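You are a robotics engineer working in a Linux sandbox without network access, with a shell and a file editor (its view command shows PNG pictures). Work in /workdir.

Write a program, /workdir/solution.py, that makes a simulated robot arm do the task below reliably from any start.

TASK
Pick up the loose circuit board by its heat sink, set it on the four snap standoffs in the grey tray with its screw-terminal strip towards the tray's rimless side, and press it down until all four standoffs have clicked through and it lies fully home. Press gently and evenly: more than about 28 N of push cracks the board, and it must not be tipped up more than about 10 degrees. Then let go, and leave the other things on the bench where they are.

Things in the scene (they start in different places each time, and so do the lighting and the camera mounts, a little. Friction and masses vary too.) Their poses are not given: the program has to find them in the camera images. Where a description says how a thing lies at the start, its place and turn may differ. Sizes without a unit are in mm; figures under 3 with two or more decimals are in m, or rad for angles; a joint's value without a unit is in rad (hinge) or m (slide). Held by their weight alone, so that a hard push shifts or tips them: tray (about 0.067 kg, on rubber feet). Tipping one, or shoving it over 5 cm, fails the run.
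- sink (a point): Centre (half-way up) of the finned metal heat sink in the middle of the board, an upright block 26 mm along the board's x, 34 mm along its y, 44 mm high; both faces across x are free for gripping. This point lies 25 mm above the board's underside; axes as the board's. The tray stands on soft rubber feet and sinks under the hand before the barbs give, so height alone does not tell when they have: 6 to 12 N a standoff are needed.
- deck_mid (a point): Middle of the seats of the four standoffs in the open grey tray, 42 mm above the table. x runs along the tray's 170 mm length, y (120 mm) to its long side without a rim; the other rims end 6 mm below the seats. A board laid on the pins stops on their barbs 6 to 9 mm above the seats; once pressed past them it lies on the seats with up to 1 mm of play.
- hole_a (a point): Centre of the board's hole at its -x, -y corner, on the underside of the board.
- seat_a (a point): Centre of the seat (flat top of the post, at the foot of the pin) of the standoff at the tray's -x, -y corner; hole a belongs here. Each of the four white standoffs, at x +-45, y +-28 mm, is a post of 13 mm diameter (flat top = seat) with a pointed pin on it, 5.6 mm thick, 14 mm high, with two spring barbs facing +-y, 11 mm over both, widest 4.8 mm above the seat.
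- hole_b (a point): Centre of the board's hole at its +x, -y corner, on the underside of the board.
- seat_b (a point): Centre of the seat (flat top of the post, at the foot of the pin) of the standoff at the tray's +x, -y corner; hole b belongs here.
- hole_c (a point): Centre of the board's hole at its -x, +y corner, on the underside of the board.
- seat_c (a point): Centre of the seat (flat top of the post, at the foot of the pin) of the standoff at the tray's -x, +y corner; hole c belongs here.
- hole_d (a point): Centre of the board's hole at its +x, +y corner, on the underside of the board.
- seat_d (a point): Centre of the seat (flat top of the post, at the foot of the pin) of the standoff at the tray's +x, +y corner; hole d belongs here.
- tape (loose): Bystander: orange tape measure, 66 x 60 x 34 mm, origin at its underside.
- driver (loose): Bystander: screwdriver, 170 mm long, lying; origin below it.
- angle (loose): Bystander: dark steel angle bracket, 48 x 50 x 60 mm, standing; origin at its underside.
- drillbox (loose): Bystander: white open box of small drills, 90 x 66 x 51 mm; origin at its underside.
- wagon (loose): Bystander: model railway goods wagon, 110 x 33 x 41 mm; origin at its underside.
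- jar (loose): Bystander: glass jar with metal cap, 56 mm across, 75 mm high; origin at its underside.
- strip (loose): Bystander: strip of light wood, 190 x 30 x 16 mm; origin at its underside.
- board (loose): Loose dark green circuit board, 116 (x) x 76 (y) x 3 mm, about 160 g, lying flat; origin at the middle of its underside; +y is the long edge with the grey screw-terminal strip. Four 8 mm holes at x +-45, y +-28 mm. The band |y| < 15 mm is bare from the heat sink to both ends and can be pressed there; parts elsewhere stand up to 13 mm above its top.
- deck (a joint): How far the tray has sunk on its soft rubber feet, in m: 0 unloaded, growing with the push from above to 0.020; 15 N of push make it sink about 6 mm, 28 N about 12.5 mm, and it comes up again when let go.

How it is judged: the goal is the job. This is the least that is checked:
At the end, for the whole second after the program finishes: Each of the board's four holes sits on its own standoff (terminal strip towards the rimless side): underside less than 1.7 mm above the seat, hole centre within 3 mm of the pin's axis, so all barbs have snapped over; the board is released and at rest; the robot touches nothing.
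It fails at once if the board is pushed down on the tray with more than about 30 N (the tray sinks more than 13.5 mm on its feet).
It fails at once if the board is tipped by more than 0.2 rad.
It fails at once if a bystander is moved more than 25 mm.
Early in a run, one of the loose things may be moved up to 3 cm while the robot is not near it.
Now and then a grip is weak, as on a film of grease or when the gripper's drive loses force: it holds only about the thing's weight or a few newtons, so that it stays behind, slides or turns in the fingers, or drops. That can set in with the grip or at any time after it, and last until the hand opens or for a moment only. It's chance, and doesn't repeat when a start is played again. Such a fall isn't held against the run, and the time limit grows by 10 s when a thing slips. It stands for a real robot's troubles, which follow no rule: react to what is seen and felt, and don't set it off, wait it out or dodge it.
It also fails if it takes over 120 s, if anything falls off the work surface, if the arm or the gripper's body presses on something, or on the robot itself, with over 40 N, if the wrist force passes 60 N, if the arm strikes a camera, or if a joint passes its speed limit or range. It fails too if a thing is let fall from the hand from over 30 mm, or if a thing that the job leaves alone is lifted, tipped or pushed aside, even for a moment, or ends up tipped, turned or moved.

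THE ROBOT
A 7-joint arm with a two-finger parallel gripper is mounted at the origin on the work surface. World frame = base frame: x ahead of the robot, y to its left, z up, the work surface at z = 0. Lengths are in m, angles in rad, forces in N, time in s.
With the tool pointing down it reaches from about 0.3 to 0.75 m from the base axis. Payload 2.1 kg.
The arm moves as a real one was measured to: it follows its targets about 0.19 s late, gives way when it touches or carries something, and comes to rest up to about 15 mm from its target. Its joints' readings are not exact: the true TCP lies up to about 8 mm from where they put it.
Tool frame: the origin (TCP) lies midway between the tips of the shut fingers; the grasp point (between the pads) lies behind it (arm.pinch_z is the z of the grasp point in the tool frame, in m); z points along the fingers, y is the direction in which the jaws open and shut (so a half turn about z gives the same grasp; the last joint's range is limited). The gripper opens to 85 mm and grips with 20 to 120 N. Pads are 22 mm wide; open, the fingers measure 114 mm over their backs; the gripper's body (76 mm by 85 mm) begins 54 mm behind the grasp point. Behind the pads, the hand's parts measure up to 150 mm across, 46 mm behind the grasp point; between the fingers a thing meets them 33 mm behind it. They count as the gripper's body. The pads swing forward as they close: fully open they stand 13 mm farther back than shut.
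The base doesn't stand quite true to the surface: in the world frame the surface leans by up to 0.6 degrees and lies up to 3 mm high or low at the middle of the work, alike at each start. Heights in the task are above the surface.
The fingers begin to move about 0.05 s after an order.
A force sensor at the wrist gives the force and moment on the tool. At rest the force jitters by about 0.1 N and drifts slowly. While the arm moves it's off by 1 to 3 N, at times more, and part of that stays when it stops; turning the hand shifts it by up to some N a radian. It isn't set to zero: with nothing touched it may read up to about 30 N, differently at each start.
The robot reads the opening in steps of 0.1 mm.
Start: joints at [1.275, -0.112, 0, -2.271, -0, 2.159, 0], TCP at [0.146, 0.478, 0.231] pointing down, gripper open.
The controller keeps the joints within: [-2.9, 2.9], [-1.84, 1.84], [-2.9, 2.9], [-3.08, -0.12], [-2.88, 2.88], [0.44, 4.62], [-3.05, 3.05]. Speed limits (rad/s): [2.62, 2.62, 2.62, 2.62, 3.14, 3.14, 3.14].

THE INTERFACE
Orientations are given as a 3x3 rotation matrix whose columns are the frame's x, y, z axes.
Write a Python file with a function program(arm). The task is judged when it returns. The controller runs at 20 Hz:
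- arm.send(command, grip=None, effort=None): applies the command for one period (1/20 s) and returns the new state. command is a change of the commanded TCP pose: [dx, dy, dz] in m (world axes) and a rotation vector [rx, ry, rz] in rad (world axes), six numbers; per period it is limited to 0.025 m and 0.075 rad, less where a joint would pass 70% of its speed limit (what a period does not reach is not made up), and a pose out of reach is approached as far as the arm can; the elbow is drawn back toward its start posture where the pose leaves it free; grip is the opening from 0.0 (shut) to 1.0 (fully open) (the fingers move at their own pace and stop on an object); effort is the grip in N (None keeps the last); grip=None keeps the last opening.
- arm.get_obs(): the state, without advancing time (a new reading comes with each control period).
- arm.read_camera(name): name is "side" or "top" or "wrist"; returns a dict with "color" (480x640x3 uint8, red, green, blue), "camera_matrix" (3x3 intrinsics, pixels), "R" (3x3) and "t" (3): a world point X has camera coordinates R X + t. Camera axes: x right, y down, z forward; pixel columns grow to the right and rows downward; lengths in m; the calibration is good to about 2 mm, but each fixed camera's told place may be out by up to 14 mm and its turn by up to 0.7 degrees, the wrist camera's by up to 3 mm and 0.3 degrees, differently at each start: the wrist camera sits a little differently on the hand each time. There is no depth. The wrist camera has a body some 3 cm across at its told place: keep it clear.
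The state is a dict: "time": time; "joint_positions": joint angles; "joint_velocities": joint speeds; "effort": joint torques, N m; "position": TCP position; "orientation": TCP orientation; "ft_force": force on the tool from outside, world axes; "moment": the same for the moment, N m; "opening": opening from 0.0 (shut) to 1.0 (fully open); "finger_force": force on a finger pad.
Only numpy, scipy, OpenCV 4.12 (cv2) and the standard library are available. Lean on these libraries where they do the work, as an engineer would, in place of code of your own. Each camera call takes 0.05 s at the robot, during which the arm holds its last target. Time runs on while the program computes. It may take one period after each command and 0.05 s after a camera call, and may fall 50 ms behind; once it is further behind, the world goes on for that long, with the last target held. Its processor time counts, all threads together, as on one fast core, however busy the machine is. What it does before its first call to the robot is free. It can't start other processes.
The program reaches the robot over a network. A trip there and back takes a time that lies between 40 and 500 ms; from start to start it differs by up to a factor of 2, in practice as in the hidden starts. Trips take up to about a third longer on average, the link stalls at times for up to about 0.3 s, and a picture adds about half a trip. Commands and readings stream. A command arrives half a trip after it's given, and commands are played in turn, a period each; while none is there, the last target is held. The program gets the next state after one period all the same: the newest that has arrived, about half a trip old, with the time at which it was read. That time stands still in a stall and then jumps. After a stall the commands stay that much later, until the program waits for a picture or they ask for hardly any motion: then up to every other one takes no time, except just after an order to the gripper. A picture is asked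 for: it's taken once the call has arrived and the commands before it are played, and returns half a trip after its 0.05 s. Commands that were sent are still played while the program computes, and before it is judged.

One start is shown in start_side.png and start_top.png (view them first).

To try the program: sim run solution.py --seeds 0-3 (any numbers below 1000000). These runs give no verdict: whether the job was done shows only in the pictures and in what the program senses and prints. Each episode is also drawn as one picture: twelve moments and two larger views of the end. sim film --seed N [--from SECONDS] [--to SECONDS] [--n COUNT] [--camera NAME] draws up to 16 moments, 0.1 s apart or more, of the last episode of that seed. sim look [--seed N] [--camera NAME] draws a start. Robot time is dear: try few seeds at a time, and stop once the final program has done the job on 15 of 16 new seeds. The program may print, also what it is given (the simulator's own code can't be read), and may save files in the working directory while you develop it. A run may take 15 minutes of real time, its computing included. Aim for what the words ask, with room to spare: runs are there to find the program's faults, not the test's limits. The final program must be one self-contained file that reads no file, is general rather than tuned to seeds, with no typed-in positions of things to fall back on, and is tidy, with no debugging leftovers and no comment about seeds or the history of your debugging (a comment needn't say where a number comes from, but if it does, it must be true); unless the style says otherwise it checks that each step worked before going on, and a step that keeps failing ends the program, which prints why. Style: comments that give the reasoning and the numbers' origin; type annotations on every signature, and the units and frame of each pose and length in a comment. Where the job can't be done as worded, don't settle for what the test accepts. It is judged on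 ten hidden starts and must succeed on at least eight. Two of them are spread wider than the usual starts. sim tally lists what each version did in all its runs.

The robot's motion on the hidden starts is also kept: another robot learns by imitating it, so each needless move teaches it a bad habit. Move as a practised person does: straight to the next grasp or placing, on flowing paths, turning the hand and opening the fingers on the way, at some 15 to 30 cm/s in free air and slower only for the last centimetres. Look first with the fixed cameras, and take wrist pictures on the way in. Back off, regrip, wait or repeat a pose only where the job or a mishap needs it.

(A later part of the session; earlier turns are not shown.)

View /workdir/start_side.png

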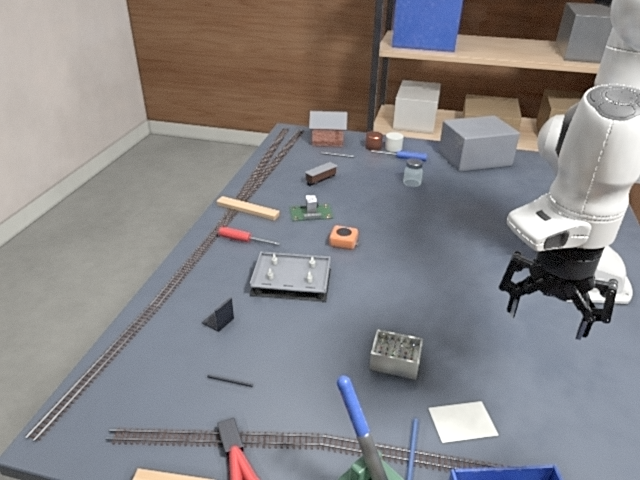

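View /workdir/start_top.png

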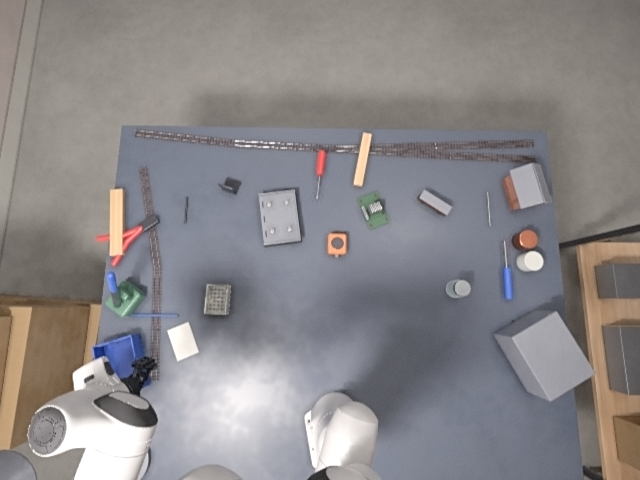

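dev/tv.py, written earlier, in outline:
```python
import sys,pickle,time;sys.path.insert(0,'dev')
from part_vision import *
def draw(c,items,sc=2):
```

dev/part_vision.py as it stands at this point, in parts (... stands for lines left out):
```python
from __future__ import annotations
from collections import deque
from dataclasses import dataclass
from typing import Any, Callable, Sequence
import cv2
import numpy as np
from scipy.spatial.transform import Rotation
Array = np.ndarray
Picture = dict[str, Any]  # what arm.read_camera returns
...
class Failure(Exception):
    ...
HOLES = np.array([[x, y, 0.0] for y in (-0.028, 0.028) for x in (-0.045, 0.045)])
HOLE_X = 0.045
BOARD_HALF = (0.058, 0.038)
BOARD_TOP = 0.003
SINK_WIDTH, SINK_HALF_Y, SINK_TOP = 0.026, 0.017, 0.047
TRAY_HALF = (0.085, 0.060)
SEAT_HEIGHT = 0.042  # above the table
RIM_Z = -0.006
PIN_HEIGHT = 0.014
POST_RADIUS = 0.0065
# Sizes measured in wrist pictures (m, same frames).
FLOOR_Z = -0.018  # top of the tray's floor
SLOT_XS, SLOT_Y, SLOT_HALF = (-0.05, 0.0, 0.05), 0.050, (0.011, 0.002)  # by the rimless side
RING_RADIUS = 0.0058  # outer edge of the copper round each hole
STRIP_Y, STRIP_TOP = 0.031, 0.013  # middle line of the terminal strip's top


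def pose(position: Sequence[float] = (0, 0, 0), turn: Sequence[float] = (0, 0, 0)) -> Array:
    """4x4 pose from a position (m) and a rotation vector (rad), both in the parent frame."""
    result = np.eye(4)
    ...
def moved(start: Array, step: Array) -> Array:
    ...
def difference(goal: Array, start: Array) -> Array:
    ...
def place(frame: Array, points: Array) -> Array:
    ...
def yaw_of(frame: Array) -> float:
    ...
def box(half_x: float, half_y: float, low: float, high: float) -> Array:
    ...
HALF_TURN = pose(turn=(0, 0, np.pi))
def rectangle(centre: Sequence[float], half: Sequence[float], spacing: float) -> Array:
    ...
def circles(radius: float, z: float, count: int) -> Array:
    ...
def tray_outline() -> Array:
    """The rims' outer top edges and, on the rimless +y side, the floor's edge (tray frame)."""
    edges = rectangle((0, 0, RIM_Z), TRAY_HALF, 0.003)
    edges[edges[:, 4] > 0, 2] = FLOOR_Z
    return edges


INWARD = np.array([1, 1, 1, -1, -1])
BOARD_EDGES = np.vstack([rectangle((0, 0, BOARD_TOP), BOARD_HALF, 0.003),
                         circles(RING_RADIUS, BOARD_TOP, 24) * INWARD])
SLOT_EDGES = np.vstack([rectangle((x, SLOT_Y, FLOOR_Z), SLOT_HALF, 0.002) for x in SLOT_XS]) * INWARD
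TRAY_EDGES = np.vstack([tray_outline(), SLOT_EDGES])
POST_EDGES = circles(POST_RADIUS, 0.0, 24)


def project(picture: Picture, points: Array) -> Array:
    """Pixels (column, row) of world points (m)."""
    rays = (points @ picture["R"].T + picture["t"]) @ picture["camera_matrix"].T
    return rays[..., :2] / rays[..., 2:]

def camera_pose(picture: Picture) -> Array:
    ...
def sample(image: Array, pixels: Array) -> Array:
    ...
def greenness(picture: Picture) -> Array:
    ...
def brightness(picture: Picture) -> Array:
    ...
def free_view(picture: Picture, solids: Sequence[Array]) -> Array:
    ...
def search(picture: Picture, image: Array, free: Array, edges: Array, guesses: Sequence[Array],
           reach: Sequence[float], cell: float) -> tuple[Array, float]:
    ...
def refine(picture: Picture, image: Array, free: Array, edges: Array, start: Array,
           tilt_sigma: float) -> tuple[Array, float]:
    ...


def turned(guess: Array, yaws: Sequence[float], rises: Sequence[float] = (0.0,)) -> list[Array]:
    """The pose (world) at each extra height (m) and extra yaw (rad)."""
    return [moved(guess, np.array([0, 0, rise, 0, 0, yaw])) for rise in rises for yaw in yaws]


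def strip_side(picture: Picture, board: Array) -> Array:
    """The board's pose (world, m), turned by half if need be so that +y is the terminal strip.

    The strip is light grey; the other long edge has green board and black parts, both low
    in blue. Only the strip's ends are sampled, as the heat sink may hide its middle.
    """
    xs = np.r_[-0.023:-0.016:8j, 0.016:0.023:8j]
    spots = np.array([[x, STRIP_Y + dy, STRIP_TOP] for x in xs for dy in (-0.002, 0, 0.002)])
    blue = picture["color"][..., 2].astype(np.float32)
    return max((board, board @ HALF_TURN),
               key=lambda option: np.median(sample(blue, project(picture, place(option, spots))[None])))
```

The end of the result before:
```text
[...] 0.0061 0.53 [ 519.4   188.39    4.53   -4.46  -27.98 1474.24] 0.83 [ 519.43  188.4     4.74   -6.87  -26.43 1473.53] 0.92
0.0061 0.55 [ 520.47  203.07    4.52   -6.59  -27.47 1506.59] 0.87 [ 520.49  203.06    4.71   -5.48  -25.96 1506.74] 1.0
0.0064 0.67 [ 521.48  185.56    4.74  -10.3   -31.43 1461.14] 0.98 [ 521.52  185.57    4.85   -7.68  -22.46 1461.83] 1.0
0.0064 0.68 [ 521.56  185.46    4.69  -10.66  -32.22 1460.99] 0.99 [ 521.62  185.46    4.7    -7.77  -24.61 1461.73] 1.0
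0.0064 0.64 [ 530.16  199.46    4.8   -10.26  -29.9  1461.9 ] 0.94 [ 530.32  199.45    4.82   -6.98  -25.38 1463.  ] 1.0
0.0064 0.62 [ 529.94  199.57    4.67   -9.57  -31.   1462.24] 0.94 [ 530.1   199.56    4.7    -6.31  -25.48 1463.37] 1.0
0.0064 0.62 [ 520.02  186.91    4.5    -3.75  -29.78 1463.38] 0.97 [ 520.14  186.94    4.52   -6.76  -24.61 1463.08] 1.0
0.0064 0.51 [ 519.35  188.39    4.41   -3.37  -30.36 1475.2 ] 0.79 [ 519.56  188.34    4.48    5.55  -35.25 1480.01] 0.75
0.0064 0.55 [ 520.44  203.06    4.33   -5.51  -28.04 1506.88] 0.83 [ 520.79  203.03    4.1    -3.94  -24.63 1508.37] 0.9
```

```bash
cd /workdir; python3 - <<'E'
s=open('dev/part_vision.py').read()
s=s.replace("FLOOR_Z = -0.018  # top of the tray's floor","FLOOR_Z = -0.014  # top of the tray's floor\nRIM_WIDTH = 0.003")
s=s.replace("RING_RADIUS = 0.0058","RING_RADIUS = 0.0063")
s=s.replace("TRAY_EDGES = np.vstack([tray_outline(), SLOT_EDGES])\nPOST_EDGES = circles(POST_RADIUS, 0.0, 24)\n",
"""RIM_EDGES = rectangle((0, 0, RIM_Z), np.subtract(TRAY_HALF, RIM_WIDTH), 0.003) * INWARD
# From close by, a rim's top also shows against its shaded inner face. From the top camera it
# does not, but the white posts do, which the held board hides from the wrist camera.
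TRAY_EDGES = np.vstack([tray_outline(), SLOT_EDGES, RIM_EDGES[RIM_EDGES[:, 4] >= 0]])
TRAY_EDGES_FAR = np.vstack([tray_outline(), SLOT_EDGES, circles(POST_RADIUS, 0.0, 32)])
""")
s=s[:s.index('def strip_side')]+'''def strip_side(picture: Picture, board: Array) -> Array:
    """The board's pose (world, m), turned by half if need be so that +y is the terminal strip.

    Only the long edge nearer the camera is judged, as the heat sink and the fingers may hide
    the other. The strip is grey all along; the opposite edge is green with black parts.
    """
    near = board if (np.linalg.inv(board) @ camera_pose(picture))[1, 3] > 0 else board @ HALF_TURN
    line = np.array([[x, STRIP_Y, STRIP_TOP] for x in np.linspace(-0.021, 0.021, 29)])
    bare = np.array([[x, y, BOARD_TOP] for x in (-0.05, -0.04, 0.04, 0.05) for y in (0.0, 0.012)])
    on_line, on_bare = (project(picture, place(near, points))[None] for points in (line, bare))
    green, light = greenness(picture), brightness(picture)
    grey = ((sample(green, on_line) < 0.5 * np.median(sample(green, on_bare)))
            & (sample(light, on_line) > 0.65 * np.median(sample(light, on_bare))))
    return near if grey.mean() > 0.6 else near @ HALF_TURN


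def survey(picture: Picture) -> tuple[Array, Array]:
    """Rough poses (world, m) of the board and the tray from the top camera, good to some 2 cm."""
    free = free_view(picture, [])
    half_circle = np.arange(0, np.pi, np.pi / 24)
    found = []
    for name, image, edges, height in (("board", greenness(picture), BOARD_EDGES, 0.0),
                                       ("tray", brightness(picture), TRAY_EDGES_FAR, SEAT_HEIGHT)):
        # The whole of the arm's reach ahead of it, and then finely round the best match.
        rough, _ = search(picture, image, free, edges, turned(pose((0.53, 0, height)), half_circle),
                          (0.25, 0.48), 0.004)
        yaws = np.linspace(-0.1, 0.1, 7)
        best, score = search(picture, image, free, edges, turned(rough, np.r_[yaws, yaws + np.pi]),
                             (0.008, 0.008), 0.0015)
        if score < 0.15:
            raise Failure(f"the top camera does not show the {name}")
        found.append(best)
    return strip_side(picture, found[0]), found[1]
'''
open('dev/part_vision.py','w').write(s)
E
mkdir -p looks; for s in $(seq 0 59); do f=$(sim look --seed $s --camera top | awk '{print $2}'); mv $f looks/top_$s.png; done; ls looks | wc -l
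cat > dev/tt.py <<'E'
from tv import *
import glob
c0=pickle.load(open(glob.glob('data/p0_*')[0],'rb'))['top']
sift=cv2.SIFT_create(contrastThreshold=.02)
up=lambda im:cv2.resize(cv2.cvtColor(im,cv2.COLOR_RGB2GRAY),None,fx=2,fy=2)
def bp(c,uv,z):
    C=camera_pose(c);r=np.c_[uv,np.ones(len(uv))]@np.linalg.inv(c['camera_matrix']).T@C[:3,:3].T
    return C[:3,3]+r*(z-C[2,3])/r[:,2:]
m=np.zeros((960,1280),np.uint8);cv2.fillPoly(m,[np.array([(116,140),(541,134),(590,400),(170,400),(90,340)])*2],255)
k0,d0=sift.detectAndCompute(up(c0['color']),m)
import os
def cam(s):
    f=f'looks/c_{s}.pkl'
    if os.path.exists(f): return pickle.load(open(f,'rb'))
    im=cv2.imread(f'looks/top_{s}.png')[...,::-1].copy();k,d=sift.detectAndCompute(up(im),None)
    M=[a for a,b in cv2.BFMatcher().knnMatch(d0,d,k=2) if a.distance<.8*b.distance]
    X=bp(c0,np.array([k0[a.queryIdx].pt for a in M])/2-.25,.008);u=np.array([k[a.trainIdx].pt for a in M])/2-.25
    ok,r,t,inl=cv2.solvePnPRansac(X,u,c0['camera_matrix'],None,cv2.Rodrigues(c0['R'])[0],c0['t'].copy().reshape(3,1),True,2000,3.)
    c=dict(color=im,camera_matrix=c0['camera_matrix'],R=cv2.Rodrigues(r)[0],t=t.ravel());pickle.dump(c,open(f,'wb'));return c
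import part_vision as pv
sc=[];_s=pv.search
def s2(*a):
    r=_s(*a);sc.append(round(r[1],2));return r
pv.search=s2
tiles=[]
for s in range(60):
    c=cam(s);t=time.process_time();sc.clear();b,T=survey(c);dt=time.process_time()-t
    print(s,camera_pose(c)[:3,3],show(b)[[0,1,5]],show(T)[[0,1,5]],sc,round(dt,2))
    for P in (b,T):
        gx,gy=np.meshgrid(np.linspace(-.1,.1,150),np.linspace(.08,-.08,120))
        tiles.append(sample(c['color'],project(c,place(P,np.dstack([gx,gy,gx*0])))))
cv2.imwrite('m.png',np.vstack([np.hstack(tiles[i:i+12]) for i in range(0,120,12)])[...,::-1])
E
python3 dev/tt.py
```

View /workdir/m.png

```text
60
0 [0.32 0.04 1.17] [ 524.5   186.5  1473.23] [ 504.5  -124.     64.23] [0.35, 0.29, 0.59, 0.72] 0.22
1 [0.27 0.01 1.19] [482.   -85.5   97.57] [523.5 233.5 392.7] [0.32, 0.26, 0.62, 0.61] 0.22
Traceback (most recent call last):
  File "/workdir/dev/tt.py", line 27, in <module>
    c=cam(s);t=time.process_time();sc.clear();b,T=survey(c);dt=time.process_time()-t
                                                  ~~~~~~^^^
  File "/workdir/dev/part_vision.py", line 282, in survey
    raise Failure(f"the top camera does not show the {name}")
part_vision.Failure: the top camera does not show the board
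```

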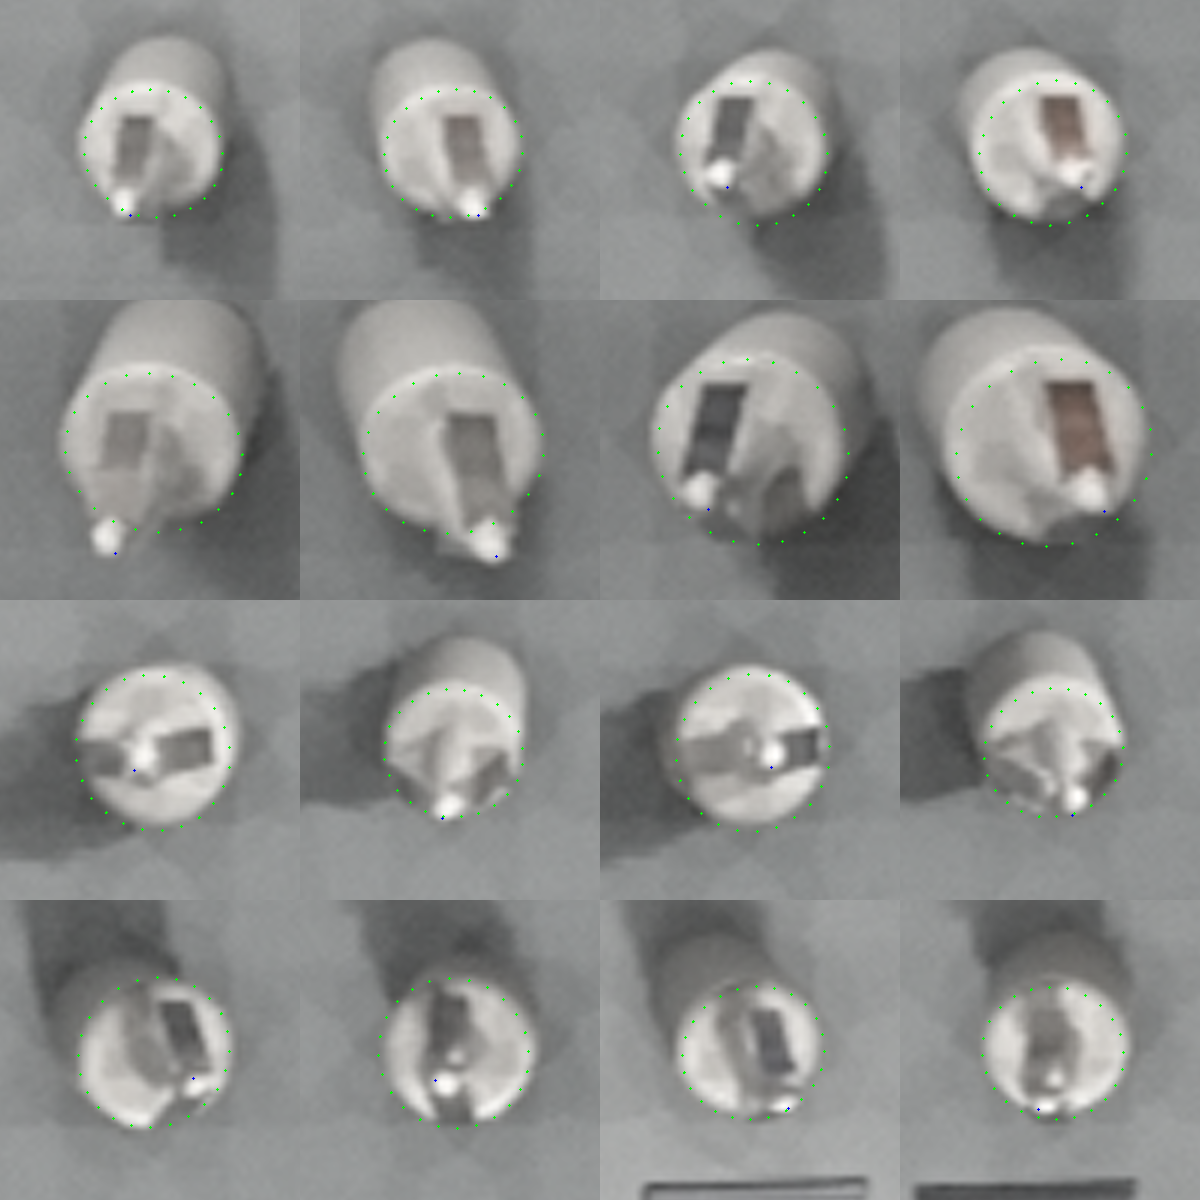

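```bash
cd /workdir; python3 - <<'E'
s=open('dev/part_vision.py').read()
s=s.replace('''BOARD_EDGES = np.vstack([rectangle((0, 0, BOARD_TOP), BOARD_HALF, 0.003),
                         circles(RING_RADIUS, BOARD_TOP, 24) * INWARD])''','''BOARD_OUTLINE = rectangle((0, 0, BOARD_TOP), BOARD_HALF, 0.003)
BOARD_EDGES = np.vstack([BOARD_OUTLINE, circles(RING_RADIUS, BOARD_TOP, 24) * INWARD])''').replace('greenness(picture), BOARD_EDGES, 0.0','greenness(picture), BOARD_OUTLINE, 0.0')
open('dev/part_vision.py','w').write(s)
s=open('dev/tt.py').read()
s=s.replace("sc.clear();b,T=survey(c);dt","sc.clear()\n    try:b,T=survey(c)\n    except Failure as e: print(e)\n    dt")
s=s.replace("""    ok,r,t,inl=cv2.solvePnPRansac(X,u,c0['camera_matrix'],None,cv2.Rodrigues(c0['R'])[0],c0['t'].copy().reshape(3,1),True,2000,3.)
""","""    u0=project(c0,X);ok=np.linalg.norm(u-u0,axis=1)<70;X,u=X[ok],u[ok]
    H,inl=cv2.findHomography(X[:,:2],u,cv2.RANSAC,3.);inl=inl.ravel()>0
    ok,r,t=cv2.solvePnP(X[inl],u[inl],c0['camera_matrix'],None,cv2.Rodrigues(c0['R'])[0],c0['t'].copy().reshape(3,1),True)
""")
open('dev/tt.py','w').write(s)
E
rm looks/c_*; python3 dev/tt.py
```

View /workdir/m.png

```text
0 [0.33 0.04 1.17] [ 524.5   186.5  1473.23] [ 504.5  -124.     64.23] [0.64, 0.45, 0.6, 0.72] 0.23
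1 [0.31 0.05 1.2 ] [482.   -76.    97.57] [526.  244.  392.7] [0.59, 0.41, 0.65, 0.67] 0.22
2 [0.34 0.07 1.21] [ 591.5   160.   -490.27] [ 447.5  -293.5  -359.37] [0.6, 0.41, 0.61, 0.72] 0.22
3 [0.35 0.12 1.2 ] [ 597.  -284.  1701.7] [474.   194.5   66.67] [0.57, 0.37, 0.47, 0.67] 0.23
4 [0.37 0.04 1.21] [518.   102.5  882.96] [ 586.  -106.5 -392.7] [0.58, 0.39, 0.6, 0.73] 0.22
5 [0.33 0.07 1.19] [ 518.   -94.5 -392.7] [ 496.5   117.   -195.13] [0.61, 0.41, 0.51, 0.76] 0.22
6 [0.36 0.09 1.18] [ 527.5   272.   -456.93] [ 528.5 -200.  -130.9] [0.59, 0.41, 0.44, 0.52] 0.21
7 [ 0.3  -0.13  1.17] [  582.    -146.5  -2061.06] [ 529.5   162.5  2913.13] [0.61, 0.42, 0.42, 0.46] 0.21
8 [0.31 0.17 1.17] [ 490.    170.5  -164.23] [ 584.5  -178.5   228.47] [0.63, 0.45, 0.62, 0.53] 0.22
9 [0.32 0.06 1.2 ] [ 494.   -174.5  1080.53] [506.   134.5  228.47] [0.6, 0.42, 0.59, 0.69] 0.22
10 [0.27 0.01 1.19] [535.5  141.5  849.63] [ 543.5  -177.5  -328.47] [0.56, 0.38, 0.55, 0.71] 0.23
11 [0.29 0.24 1.2 ] [  611.5   292.  -1439.9] [ 510.   -102.5  -426.03] [0.64, 0.46, 0.54, 0.55] 0.22
12 [0.42 0.   1.17] [ 590.   -54.5 1178.1] [ 555.5   214.5  2846.46] [0.63, 0.44, 0.58, 0.7] 0.23
13 [0.35 0.   1.2 ] [ 474.   -149.    949.63] [ 554.    214.5  -228.47] [0.58, 0.39, 0.49, 0.63] 0.23
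14 [0.08 0.7  1.02] [  692.5   -179.   -1080.53] [614.   311.   195.13] [0.41, 0.25, 0.35, 0.36] 0.22
15 [ 0.29 -0.29  1.17] [  430.    101.5 -1047.2] [  555.5   -387.   -2161.06] [0.56, 0.36, 0.22, 0.17] 0.23
16 [0.05 0.24 1.17] [ 531.5  -135.   2356.19] [ 575.5   137.5  -195.13] [0.5, 0.32, 0.38, 0.35] 0.22
17 [0.35 0.07 1.19] [476.5 208.  523.6] [ 616.5 -207.  -130.9] [0.61, 0.42, 0.59, 0.71] 0.22
18 [0.34 0.02 1.21] [  579.5  -129.5 -1570.8] [ 522.    78.5 -392.7] [0.56, 0.37, 0.42, 0.59] 0.24
19 [-0.06 -0.26  0.82] [ 471.   -242.5  3077.36] [ 313.5  -364.    -33.33] [0.42, 0.25, 0.26, 0.16] 0.23
20 [0.21 0.29 1.07] [ 524.5  -121.5  1373.23] [636.5  151.    97.57] [0.56, 0.38, 0.46, 0.53] 0.22
21 [ 0.34 -0.04  1.18] [  598.     209.5  -1113.86] [ 630.   -260.   -359.37] [0.51, 0.34, 0.44, 0.58] 0.22
22 [ 0.41 -0.    1.18] [ 639.   -182.5   456.93] [472.5 254.5 130.9] [0.61, 0.43, 0.54, 0.52] 0.22
23 [0.24 0.   1.  ] [ 546.    324.   1242.33] [ 288.   -450.5   456.93] [0.56, 0.38, 0.26, 0.21] 0.21
24 [0.33 0.06 1.19] [  595.5   -193.5  -2325.29] [504.5  92.    0. ] [0.59, 0.42, 0.65, 0.64] 0.22
25 [0.36 0.06 1.21] [  575.5    124.   -1765.93] [ 525.5 -301.  -130.9] [0.57, 0.39, 0.32, 0.48] 0.21
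26 [0.36 0.02 1.21] [ 643.5   136.   1211.43] [ 606.   -160.    197.57] [0.59, 0.4, 0.63, 0.7] 0.22
27 [0.21 0.1  1.19] [634.   -94.5  590.27] [ 500.5   120.   -164.23] [0.54, 0.34, 0.38, 0.51] 0.22
28 [ 0.9  -0.05  1.39] [ 529.    214.5  -556.93] [ 668.5  -30.5 -523.6] [0.45, 0.3, 0.25, 0.24] 0.21
29 [ 0.34 -0.01  1.18] [  532.5    228.   -2061.06] [ 419.5  -304.   -228.47] [0.6, 0.41, 0.61, 0.7] 0.22
30 [0.7  0.12 1.27] [ 525.   121.5 -916.3] [ 618.  -248.   130.9] [0.55, 0.34, 0.38, 0.45] 0.21
31 [0.77 0.05 1.16] [ 568.5  -157.5  3044.03] [582.  229.5   0. ] [0.64, 0.46, 0.65, 0.68] 0.21
32 [0.35 0.06 1.18] [ 539.5  -237.    228.47] [ 560.5   320.   -164.23] [0.59, 0.41, 0.37, 0.63] 0.22
33 [0.35 0.05 1.17] [ 650.   -170.5   982.96] [ 591.5   229.   -228.47] [0.57, 0.4, 0.57, 0.75] 0.22
34 [ 1.2  -0.51  0.7 ] [ 502.     42.5  -687.83] [ 763.   -434.5  1473.23] [0.37, 0.25, 0.29, 0.21] 0.22
35 [1.27 0.66 0.79] [  277.5   -332.   -2420.43] [562.   152.   556.93] [0.49, 0.3, 0.34, 0.3] 0.22
36 [0.78 0.15 1.08] [ 522.   284.  -654.5] [ 458.   -121.5   -64.23] [0.58, 0.39, 0.4, 0.39] 0.22
37 [0.33 0.07 1.18] [  486.    -285.5  -1668.36] [597.   294.5  164.23] [0.6, 0.41, 0.49, 0.68] 0.23
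38 [-0.23  0.65  0.69] [  659.5     62.5  -2322.86] [ 386.5 -180.5 -554.5] [0.4, 0.25, 0.2, 0.18] 0.23
39 [0.31 0.03 1.21] [ 438.   -273.5  2453.76] [ 602.    149.5  -164.23] [0.57, 0.39, 0.38, 0.53] 0.22
40 [0.34 0.06 1.2 ] [  514.    -217.5  -2748.89] [ 575.5  238.5 -392.7] [0.56, 0.38, 0.58, 0.73] 0.23
41 [0.37 0.19 1.32] [ 492.5   256.   -490.27] [  587.5   -142.   -2846.46] [0.54, 0.35, 0.3, 0.24] 0.22
42 [ 0.53 -0.01  1.17] [ 474.    294.5  2453.76] [  571.    -231.   -2913.13] [0.53, 0.34, 0.41, 0.4] 0.24
43 [0.39 0.06 1.18] [  632.5    124.   -3044.03] [ 507.5  -226.5   295.13] [0.63, 0.44, 0.63, 0.75] 0.23
44 [0.38 0.1  1.2 ] [ 435.    333.5  2520.43] [ 523.5  -136.    426.03] [0.59, 0.41, 0.67, 0.67] 0.23
45 [0.33 0.04 1.18] [  589.     135.   -3074.93] [ 660.5 -130.5  261.8] [0.59, 0.4, 0.62, 0.64] 0.23
46 [ 0.37 -0.03  1.2 ] [  578.     249.5  -2584.66] [ 564.5 -233.5  130.9] [0.6, 0.4, 0.53, 0.59] 0.22
47 [0.35 0.05 1.18] [  519.5     65.5  -2584.66] [ 634.   -187.   -359.37] [0.64, 0.46, 0.53, 0.6] 0.22
48 [0.35 0.14 1.17] [ 515.5   125.   2946.46] [ 450.   -187.    164.23] [0.62, 0.43, 0.7, 0.63] 0.22
49 [0.34 0.07 1.19] [484.5  177.5  818.73] [ 628.5  -192.     97.57] [0.57, 0.38, 0.61, 0.59] 0.21
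50 [0.5  0.01 1.09] [ 546.    312.   -687.83] [  279.     420.   -1211.43] [0.62, 0.44, 0.23, 0.19] 0.21
51 [0.36 0.06 1.2 ] [528.5  -80.   621.17] [ 662.    70.5 -261.8] [0.59, 0.4, 0.62, 0.76] 0.22
52 [-0.2   0.2   0.65] [  462.    -14.5 -1309. ] [ 625.5   337.   -295.13] [0.47, 0.3, 0.25, 0.25] 0.22
53 [ 0.43 -0.01  1.16] [ 576.5  -101.5  1375.66] [531.5 237.5 392.7] [0.56, 0.38, 0.6, 0.63] 0.22
54 [0.25 0.19 1.15] [ 476.5  -88.  1178.1] [490.   166.5   33.33] [0.56, 0.37, 0.55, 0.65] 0.21
55 [0.3  0.09 1.2 ] [  486.    -154.5  -2782.23] [ 452.5  249.  -261.8] [0.56, 0.39, 0.43, 0.61] 0.21
56 [0.34 0.04 1.2 ] [544.5  161.5  882.96] [ 582.   -182.5   197.57] [0.61, 0.42, 0.55, 0.67] 0.21
57 [0.32 0.06 1.18] [558.   228.   949.63] [ 479.5   -89.5  -164.23] [0.59, 0.4, 0.57, 0.75] 0.21
58 [0.35 0.04 1.2 ] [ 507.5   264.   2387.09] [509.   -84.   -33.33] [0.53, 0.35, 0.59, 0.64] 0.21
59 [0.38 0.24 1.16] [ 568.5   -72.   -882.96] [ 490.   114.5 -130.9] [0.6, 0.41, 0.55, 0.66] 0.21
```

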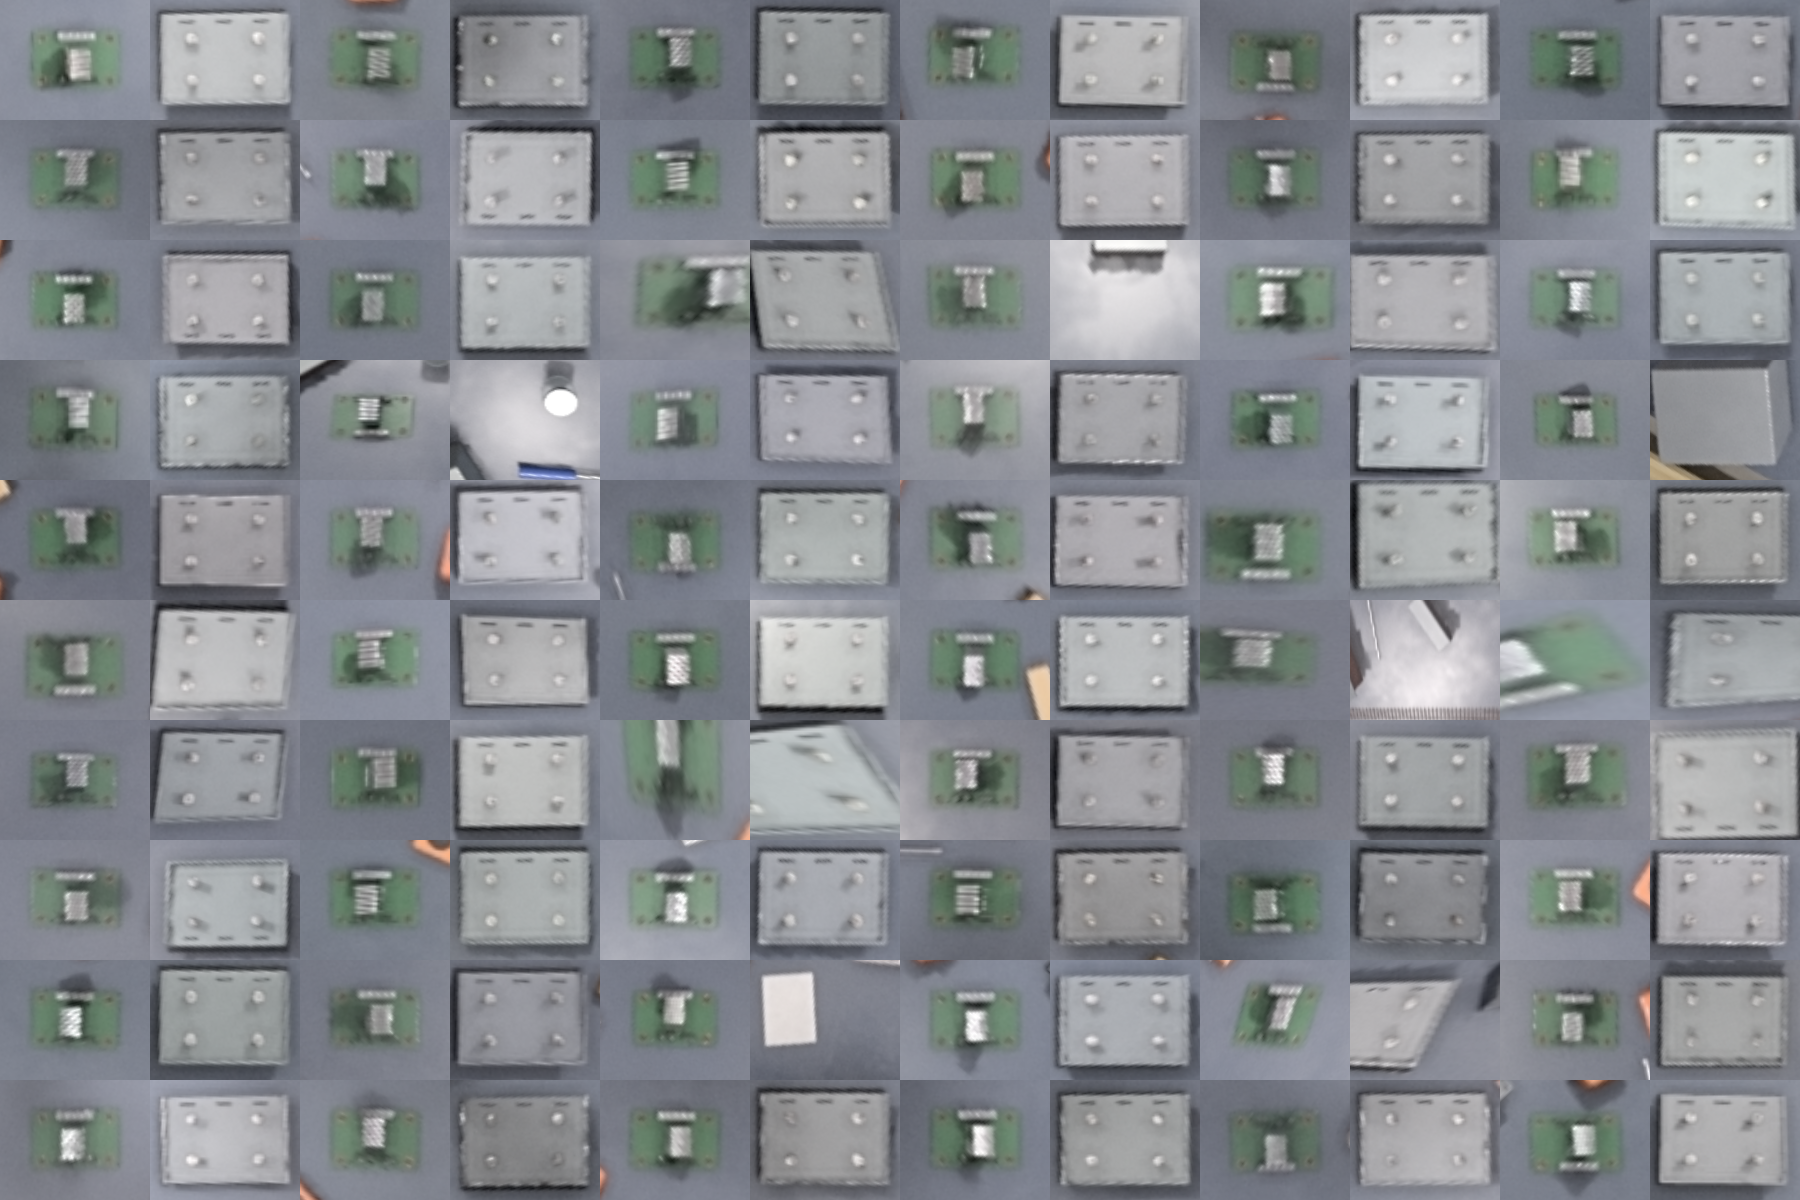

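```bash
cd /workdir; python3 - <<'E'
s=open('dev/part_vision.py').read()
s=s[:s.index('def strip_side')]+'''def values_at(picture: Picture, image: Array, frame: Array, xs: Sequence[float],
              ys: Sequence[float], z: float) -> Array:
    """The image at a level grid of points (m) in a frame (world pose), a row for each y."""
    return sample(image, project(picture, place(frame, np.array([[[x, y, z] for x in xs] for y in ys]))))


def strip_side(picture: Picture, board: Array) -> Array:
    """The board's pose (world, m) from close by, turned by half if +y is not the terminal strip.

    Only the long edge nearer the camera is judged, as the heat sink and the fingers may hide
    the other. The strip is grey all along; the opposite edge is green with black parts.
    """
    near = board if (np.linalg.inv(board) @ camera_pose(picture))[1, 3] > 0 else board @ HALF_TURN
    green, light = (
        values_at(picture, image, near, np.linspace(-0.021, 0.021, 29), [STRIP_Y], STRIP_TOP)
        / np.median(values_at(picture, image, near, [-0.05, -0.04, 0.04, 0.05], [0, 0.012], BOARD_TOP))
        for image in (greenness(picture), brightness(picture)))
    return near if np.mean((green < 0.5) & (light > 0.65)) > 0.6 else near @ HALF_TURN


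def survey(picture: Picture) -> tuple[Array, Array]:
    """Rough poses (world, m) of the board and the tray from the top camera, good to some 2 cm."""
    free, light = free_view(picture, []), brightness(picture)
    blue = picture["color"][..., 2].astype(np.float32)

    def find(name: str, image: Array, edges: Array, height: float) -> Array:
        """Search the arm's reach ahead of it at a height (m), then finely round the best match."""
        guesses = turned(pose((0.53, 0, height)), np.arange(0, np.pi, np.pi / 24))
        rough, score = search(picture, image, free, edges, guesses, (0.25, 0.48), 0.004)
        if score < 0.25:  # true matches score about 0.6
            raise Failure(f"the top camera does not show the {name}")
        return search(picture, image, free, edges, turned(rough, np.linspace(-0.1, 0.1, 7)),
                      (0.008, 0.008), 0.0015)[0]

    def strip_evidence(board: Array) -> float:
        """The strip's ends, which the heat sink cannot cover, are lighter than board or parts."""
        return values_at(picture, blue, board, [-0.021, -0.018, 0.018, 0.021], [STRIP_Y], STRIP_TOP).mean()

    def slot_evidence(tray: Array) -> float:
        """The slots differ from the floor between them; a rim and its shadow are alike all along."""
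        ys = SLOT_Y + np.linspace(-0.004, 0.004, 9)
        slots, gaps = (values_at(picture, light, tray, np.add.outer(xs, [-0.005, 0, 0.005]).ravel(), ys, FLOOR_Z)
                       for xs in (SLOT_XS, (-0.025, 0.025)))
        return np.abs(gaps.mean(axis=1) - slots.mean(axis=1)).max()

    board = find("board", greenness(picture), BOARD_OUTLINE, 0.0)
    tray = find("tray", light, TRAY_EDGES_FAR, SEAT_HEIGHT)
    return (max(board, board @ HALF_TURN, key=strip_evidence),
            max(tray, tray @ HALF_TURN, key=slot_evidence))
'''
s=s.replace("np.vstack([tray_outline(), SLOT_EDGES, circles(POST_RADIUS, 0.0, 32)])","np.vstack([tray_outline(), circles(POST_RADIUS, 0.0, 32)])")
open('dev/part_vision.py','w').write(s)
s=open('dev/tt.py').read()
a=s.index("    u0=project");b=s.index("    c=dict(color")
s=s[:a]+'''    u0=project(c0,X);ok=np.linalg.norm(u-u0,axis=1)<70;X,u=X[ok],u[ok]
    from scipy.optimize import least_squares
    def mk(x):
        Ti=np.linalg.inv(moved(camera_pose(c0),x));return dict(camera_matrix=c0['camera_matrix'],R=Ti[:3,:3],t=Ti[:3,3])
    x=np.zeros(6)
    for fs in (20,6,2,1): x=least_squares(lambda x:np.r_[(project(mk(x),X)-u).ravel(),np.repeat(x[:3]/.06,4)],x,loss='cauchy',f_scale=fs).x
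    r=cv2.Rodrigues(mk(x)['R'])[0];t=mk(x)['t']
'''+s[b:]
open('dev/tt.py','w').write(s)
E
rm looks/c_*; python3 dev/tt.py | awk 'NR%1==0' | cut -c1-140 | sed 's/  */ /g' | awk '{print}' | sort -t'[' -k5 | head -60 | cut -d'[' -f1,2,5 | paste - - 
```

View /workdir/m.png

```text
52 [1.41 0.34 0.88] [0.42, 0.26, 0.38, 0.26] 0.18	21 [0.31 0.07 1.18] [0.52, 0.34, 0.56, 0.38] 0.19
58 [0.33 0.01 1.2 ] [0.52, 0.35, 0.61, 0.63] 0.19	42 [0.35 0.17 1.18] [0.53, 0.35, 0.49, 0.46] 0.18
19 [0.34 0.04 1.2 ] [0.54, 0.34, 0.78, 0.75] 0.19	27 [0.26 0.11 1.18] [0.55, 0.36, 0.53, 0.55] 0.18
14 [0.49 0.05 1.22] [0.55, 0.36, 0.59, 0.65] 0.19	18 [0.36 0.03 1.21] [0.55, 0.37, 0.56, 0.58] 0.19
54 [0.32 0.08 1.19] [0.55, 0.37, 0.68, 0.74] 0.18	34 [0.36 0.07 1.21] [0.56, 0.38, 0.41, 0.57] 0.18
53 [0.34 0.01 1.16] [0.56, 0.38, 0.67, 0.64] 0.19	40 [0.33 0.06 1.19] [0.56, 0.38, 0.78, 0.75] 0.18
25 [0.33 0.05 1.2 ] [0.56, 0.39, 0.44, 0.45] 0.18	55 [0.33 0.06 1.21] [0.56, 0.39, 0.63, 0.61] 0.18
3 [0.33 0.13 1.19] [0.57, 0.37, 0.58, 0.65] 0.19	10 [0.33 0.06 1.2 ] [0.57, 0.38, 0.71, 0.71] 0.19
20 [0.35 0.06 1.18] [0.57, 0.38, 0.76, 0.7] 0.19	39 [0.32 0.05 1.21] [0.57, 0.39, 0.48, 0.57] 0.18
49 [0.33 0.07 1.19] [0.57, 0.39, 0.67, 0.58] 0.18	33 [0.35 0.05 1.17] [0.57, 0.4, 0.75, 0.78] 0.18
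4 [0.32 0.04 1.21] [0.58, 0.38, 0.77, 0.72] 0.19	13 [0.36 0.05 1.2 ] [0.58, 0.39, 0.61, 0.67] 0.19
36 [0.36 0.35 1.12] [0.58, 0.39, 0.66, 0.57] 0.19	15 [0.33 0.07 1.19] [0.58, 0.4, 0.32, 0.37] 0.19
30 [0.34 0.01 1.16] [0.58, 0.4, 0.43, 0.58] 0.18	26 [0.34 0.05 1.21] [0.58, 0.4, 0.72, 0.68] 0.19
51 [0.35 0.06 1.2 ] [0.58, 0.4, 0.8, 0.76] 0.18	6 [0.35 0.07 1.19] [0.58, 0.41, 0.59, 0.55] 0.19
24 [0.31 0.04 1.2 ] [0.58, 0.41, 0.7, 0.58] 0.18	23 [0.31 0.07 1.2 ] [0.59, 0.4, 0.31, 0.2] 0.19
44 [0.34 0.03 1.2 ] [0.59, 0.4, 0.72, 0.69] 0.18	57 [0.32 0.05 1.18] [0.59, 0.4, 0.76, 0.75] 0.19
32 [0.36 0.05 1.18] [0.59, 0.41, 0.52, 0.61] 0.18	38 [0.36 0.13 1.19] [0.59, 0.41, 0.57, 0.49] 0.18
1 [0.31 0.05 1.2 ] [0.59, 0.41, 0.73, 0.66] 0.19	41 [ 0.34 -0.01 1.18] [0.59, 0.42, 0.5, 0.52] 0.18
45 [0.28 0.09 1.16] [0.6, 0.4, 0.69, 0.54] 0.18	37 [0.33 0.07 1.18] [0.6, 0.41, 0.64, 0.67] 0.19
16 [ 0.14 -0.01 1.17] [0.6, 0.41, 0.68, 0.62] 0.19	2 [0.33 0.08 1.2 ] [0.6, 0.41, 0.78, 0.61] 0.2
29 [0.32 0.16 1.17] [0.6, 0.42, 0.64, 0.57] 0.18	59 [0.34 0.07 1.18] [0.6, 0.42, 0.71, 0.66] 0.19
9 [0.32 0.06 1.2 ] [0.6, 0.42, 0.71, 0.69] 0.19	35 [0.33 0.05 1.17] [0.6, 0.43, 0.68, 0.59] 0.18
7 [0.3 0.04 1.18] [0.61, 0.41, 0.6, 0.64] 0.19	5 [0.31 0.07 1.19] [0.61, 0.41, 0.68, 0.77] 0.19
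28 [0.37 0.08 1.2 ] [0.61, 0.42, 0.37, 0.52] 0.18	46 [0.29 0.21 1.17] [0.61, 0.42, 0.51, 0.46] 0.19
22 [0.36 0.07 1.18] [0.61, 0.42, 0.59, 0.61] 0.19	56 [0.32 0.05 1.2 ] [0.61, 0.42, 0.65, 0.65] 0.19
17 [0.35 0.07 1.18] [0.61, 0.42, 0.76, 0.64] 0.19	50 [0.35 0.06 1.2 ] [0.61, 0.43, 0.59, 0.41] 0.18
48 [0.32 0.14 1.17] [0.61, 0.43, 0.79, 0.64] 0.19	12 [0.35 0. 1.17] [0.63, 0.43, 0.76, 0.74] 0.19
43 [0.37 0.04 1.18] [0.63, 0.44, 0.7, 0.75] 0.18	8 [0.33 0.2 1.17] [0.63, 0.45, 0.69, 0.61] 0.19
47 [0.36 0.04 1.18] [0.63, 0.46, 0.68, 0.6] 0.19	31 [0.31 0.08 1.19] [0.63, 0.47, 0.75, 0.77] 0.19
0 [0.33 0.04 1.17] [0.64, 0.45, 0.67, 0.73] 0.29	11 [0.34 0.14 1.19] [0.64, 0.46, 0.71, 0.68] 0.2
```

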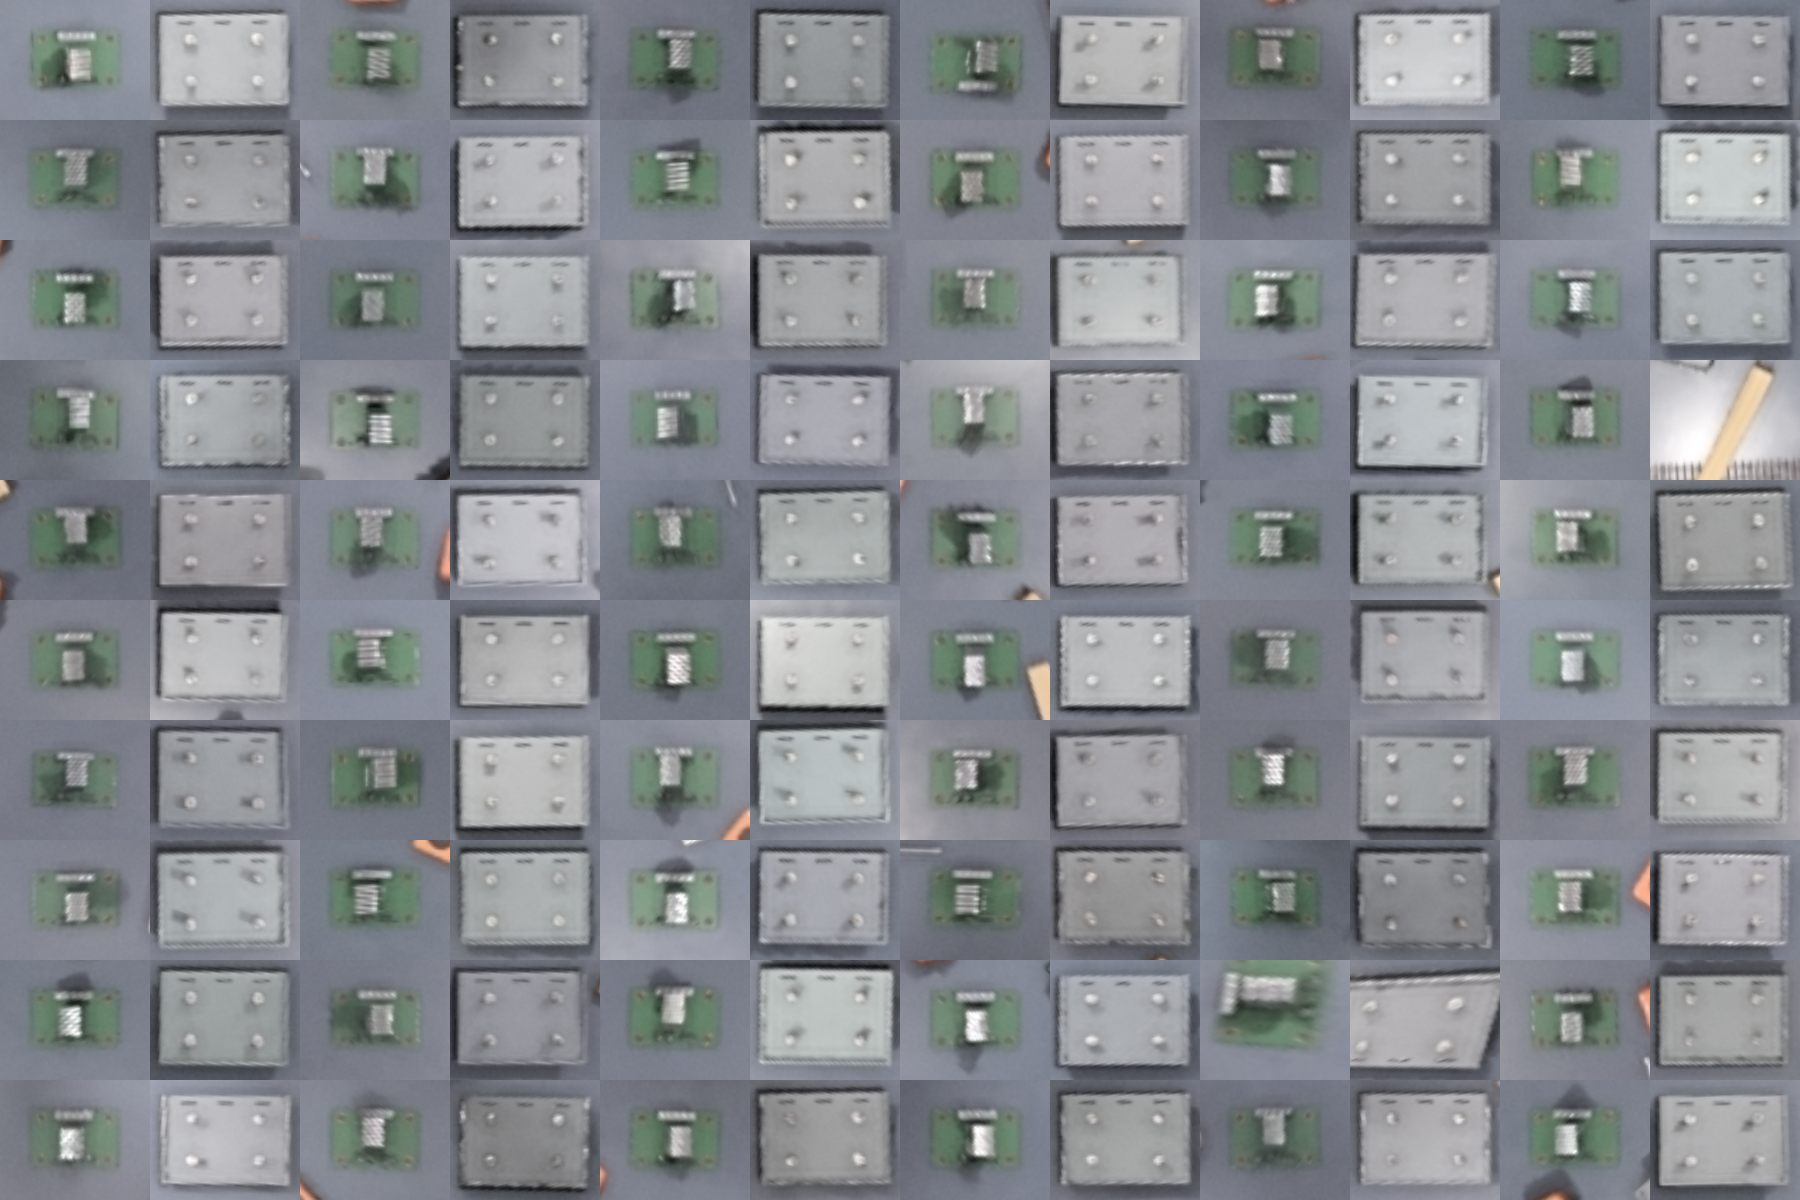

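```bash
cd /workdir; for s in 23 15 28; do f=$(sim look --seed $s --camera side | awk '{print $2}'); mv $f looks/side_$s.png; done; python3 -c "
import cv2,numpy as np
cv2.imwrite('m.png',np.vstack([np.hstack([cv2.resize(cv2.imread(f'looks/top_{s}.png')[110:350,170:490],None,fx=2,fy=2) for s in (23,15,28)]),np.hstack([cv2.imread(f'looks/side_{s}.png') for s in (23,15,28)])]))"
```

View /workdir/m.png

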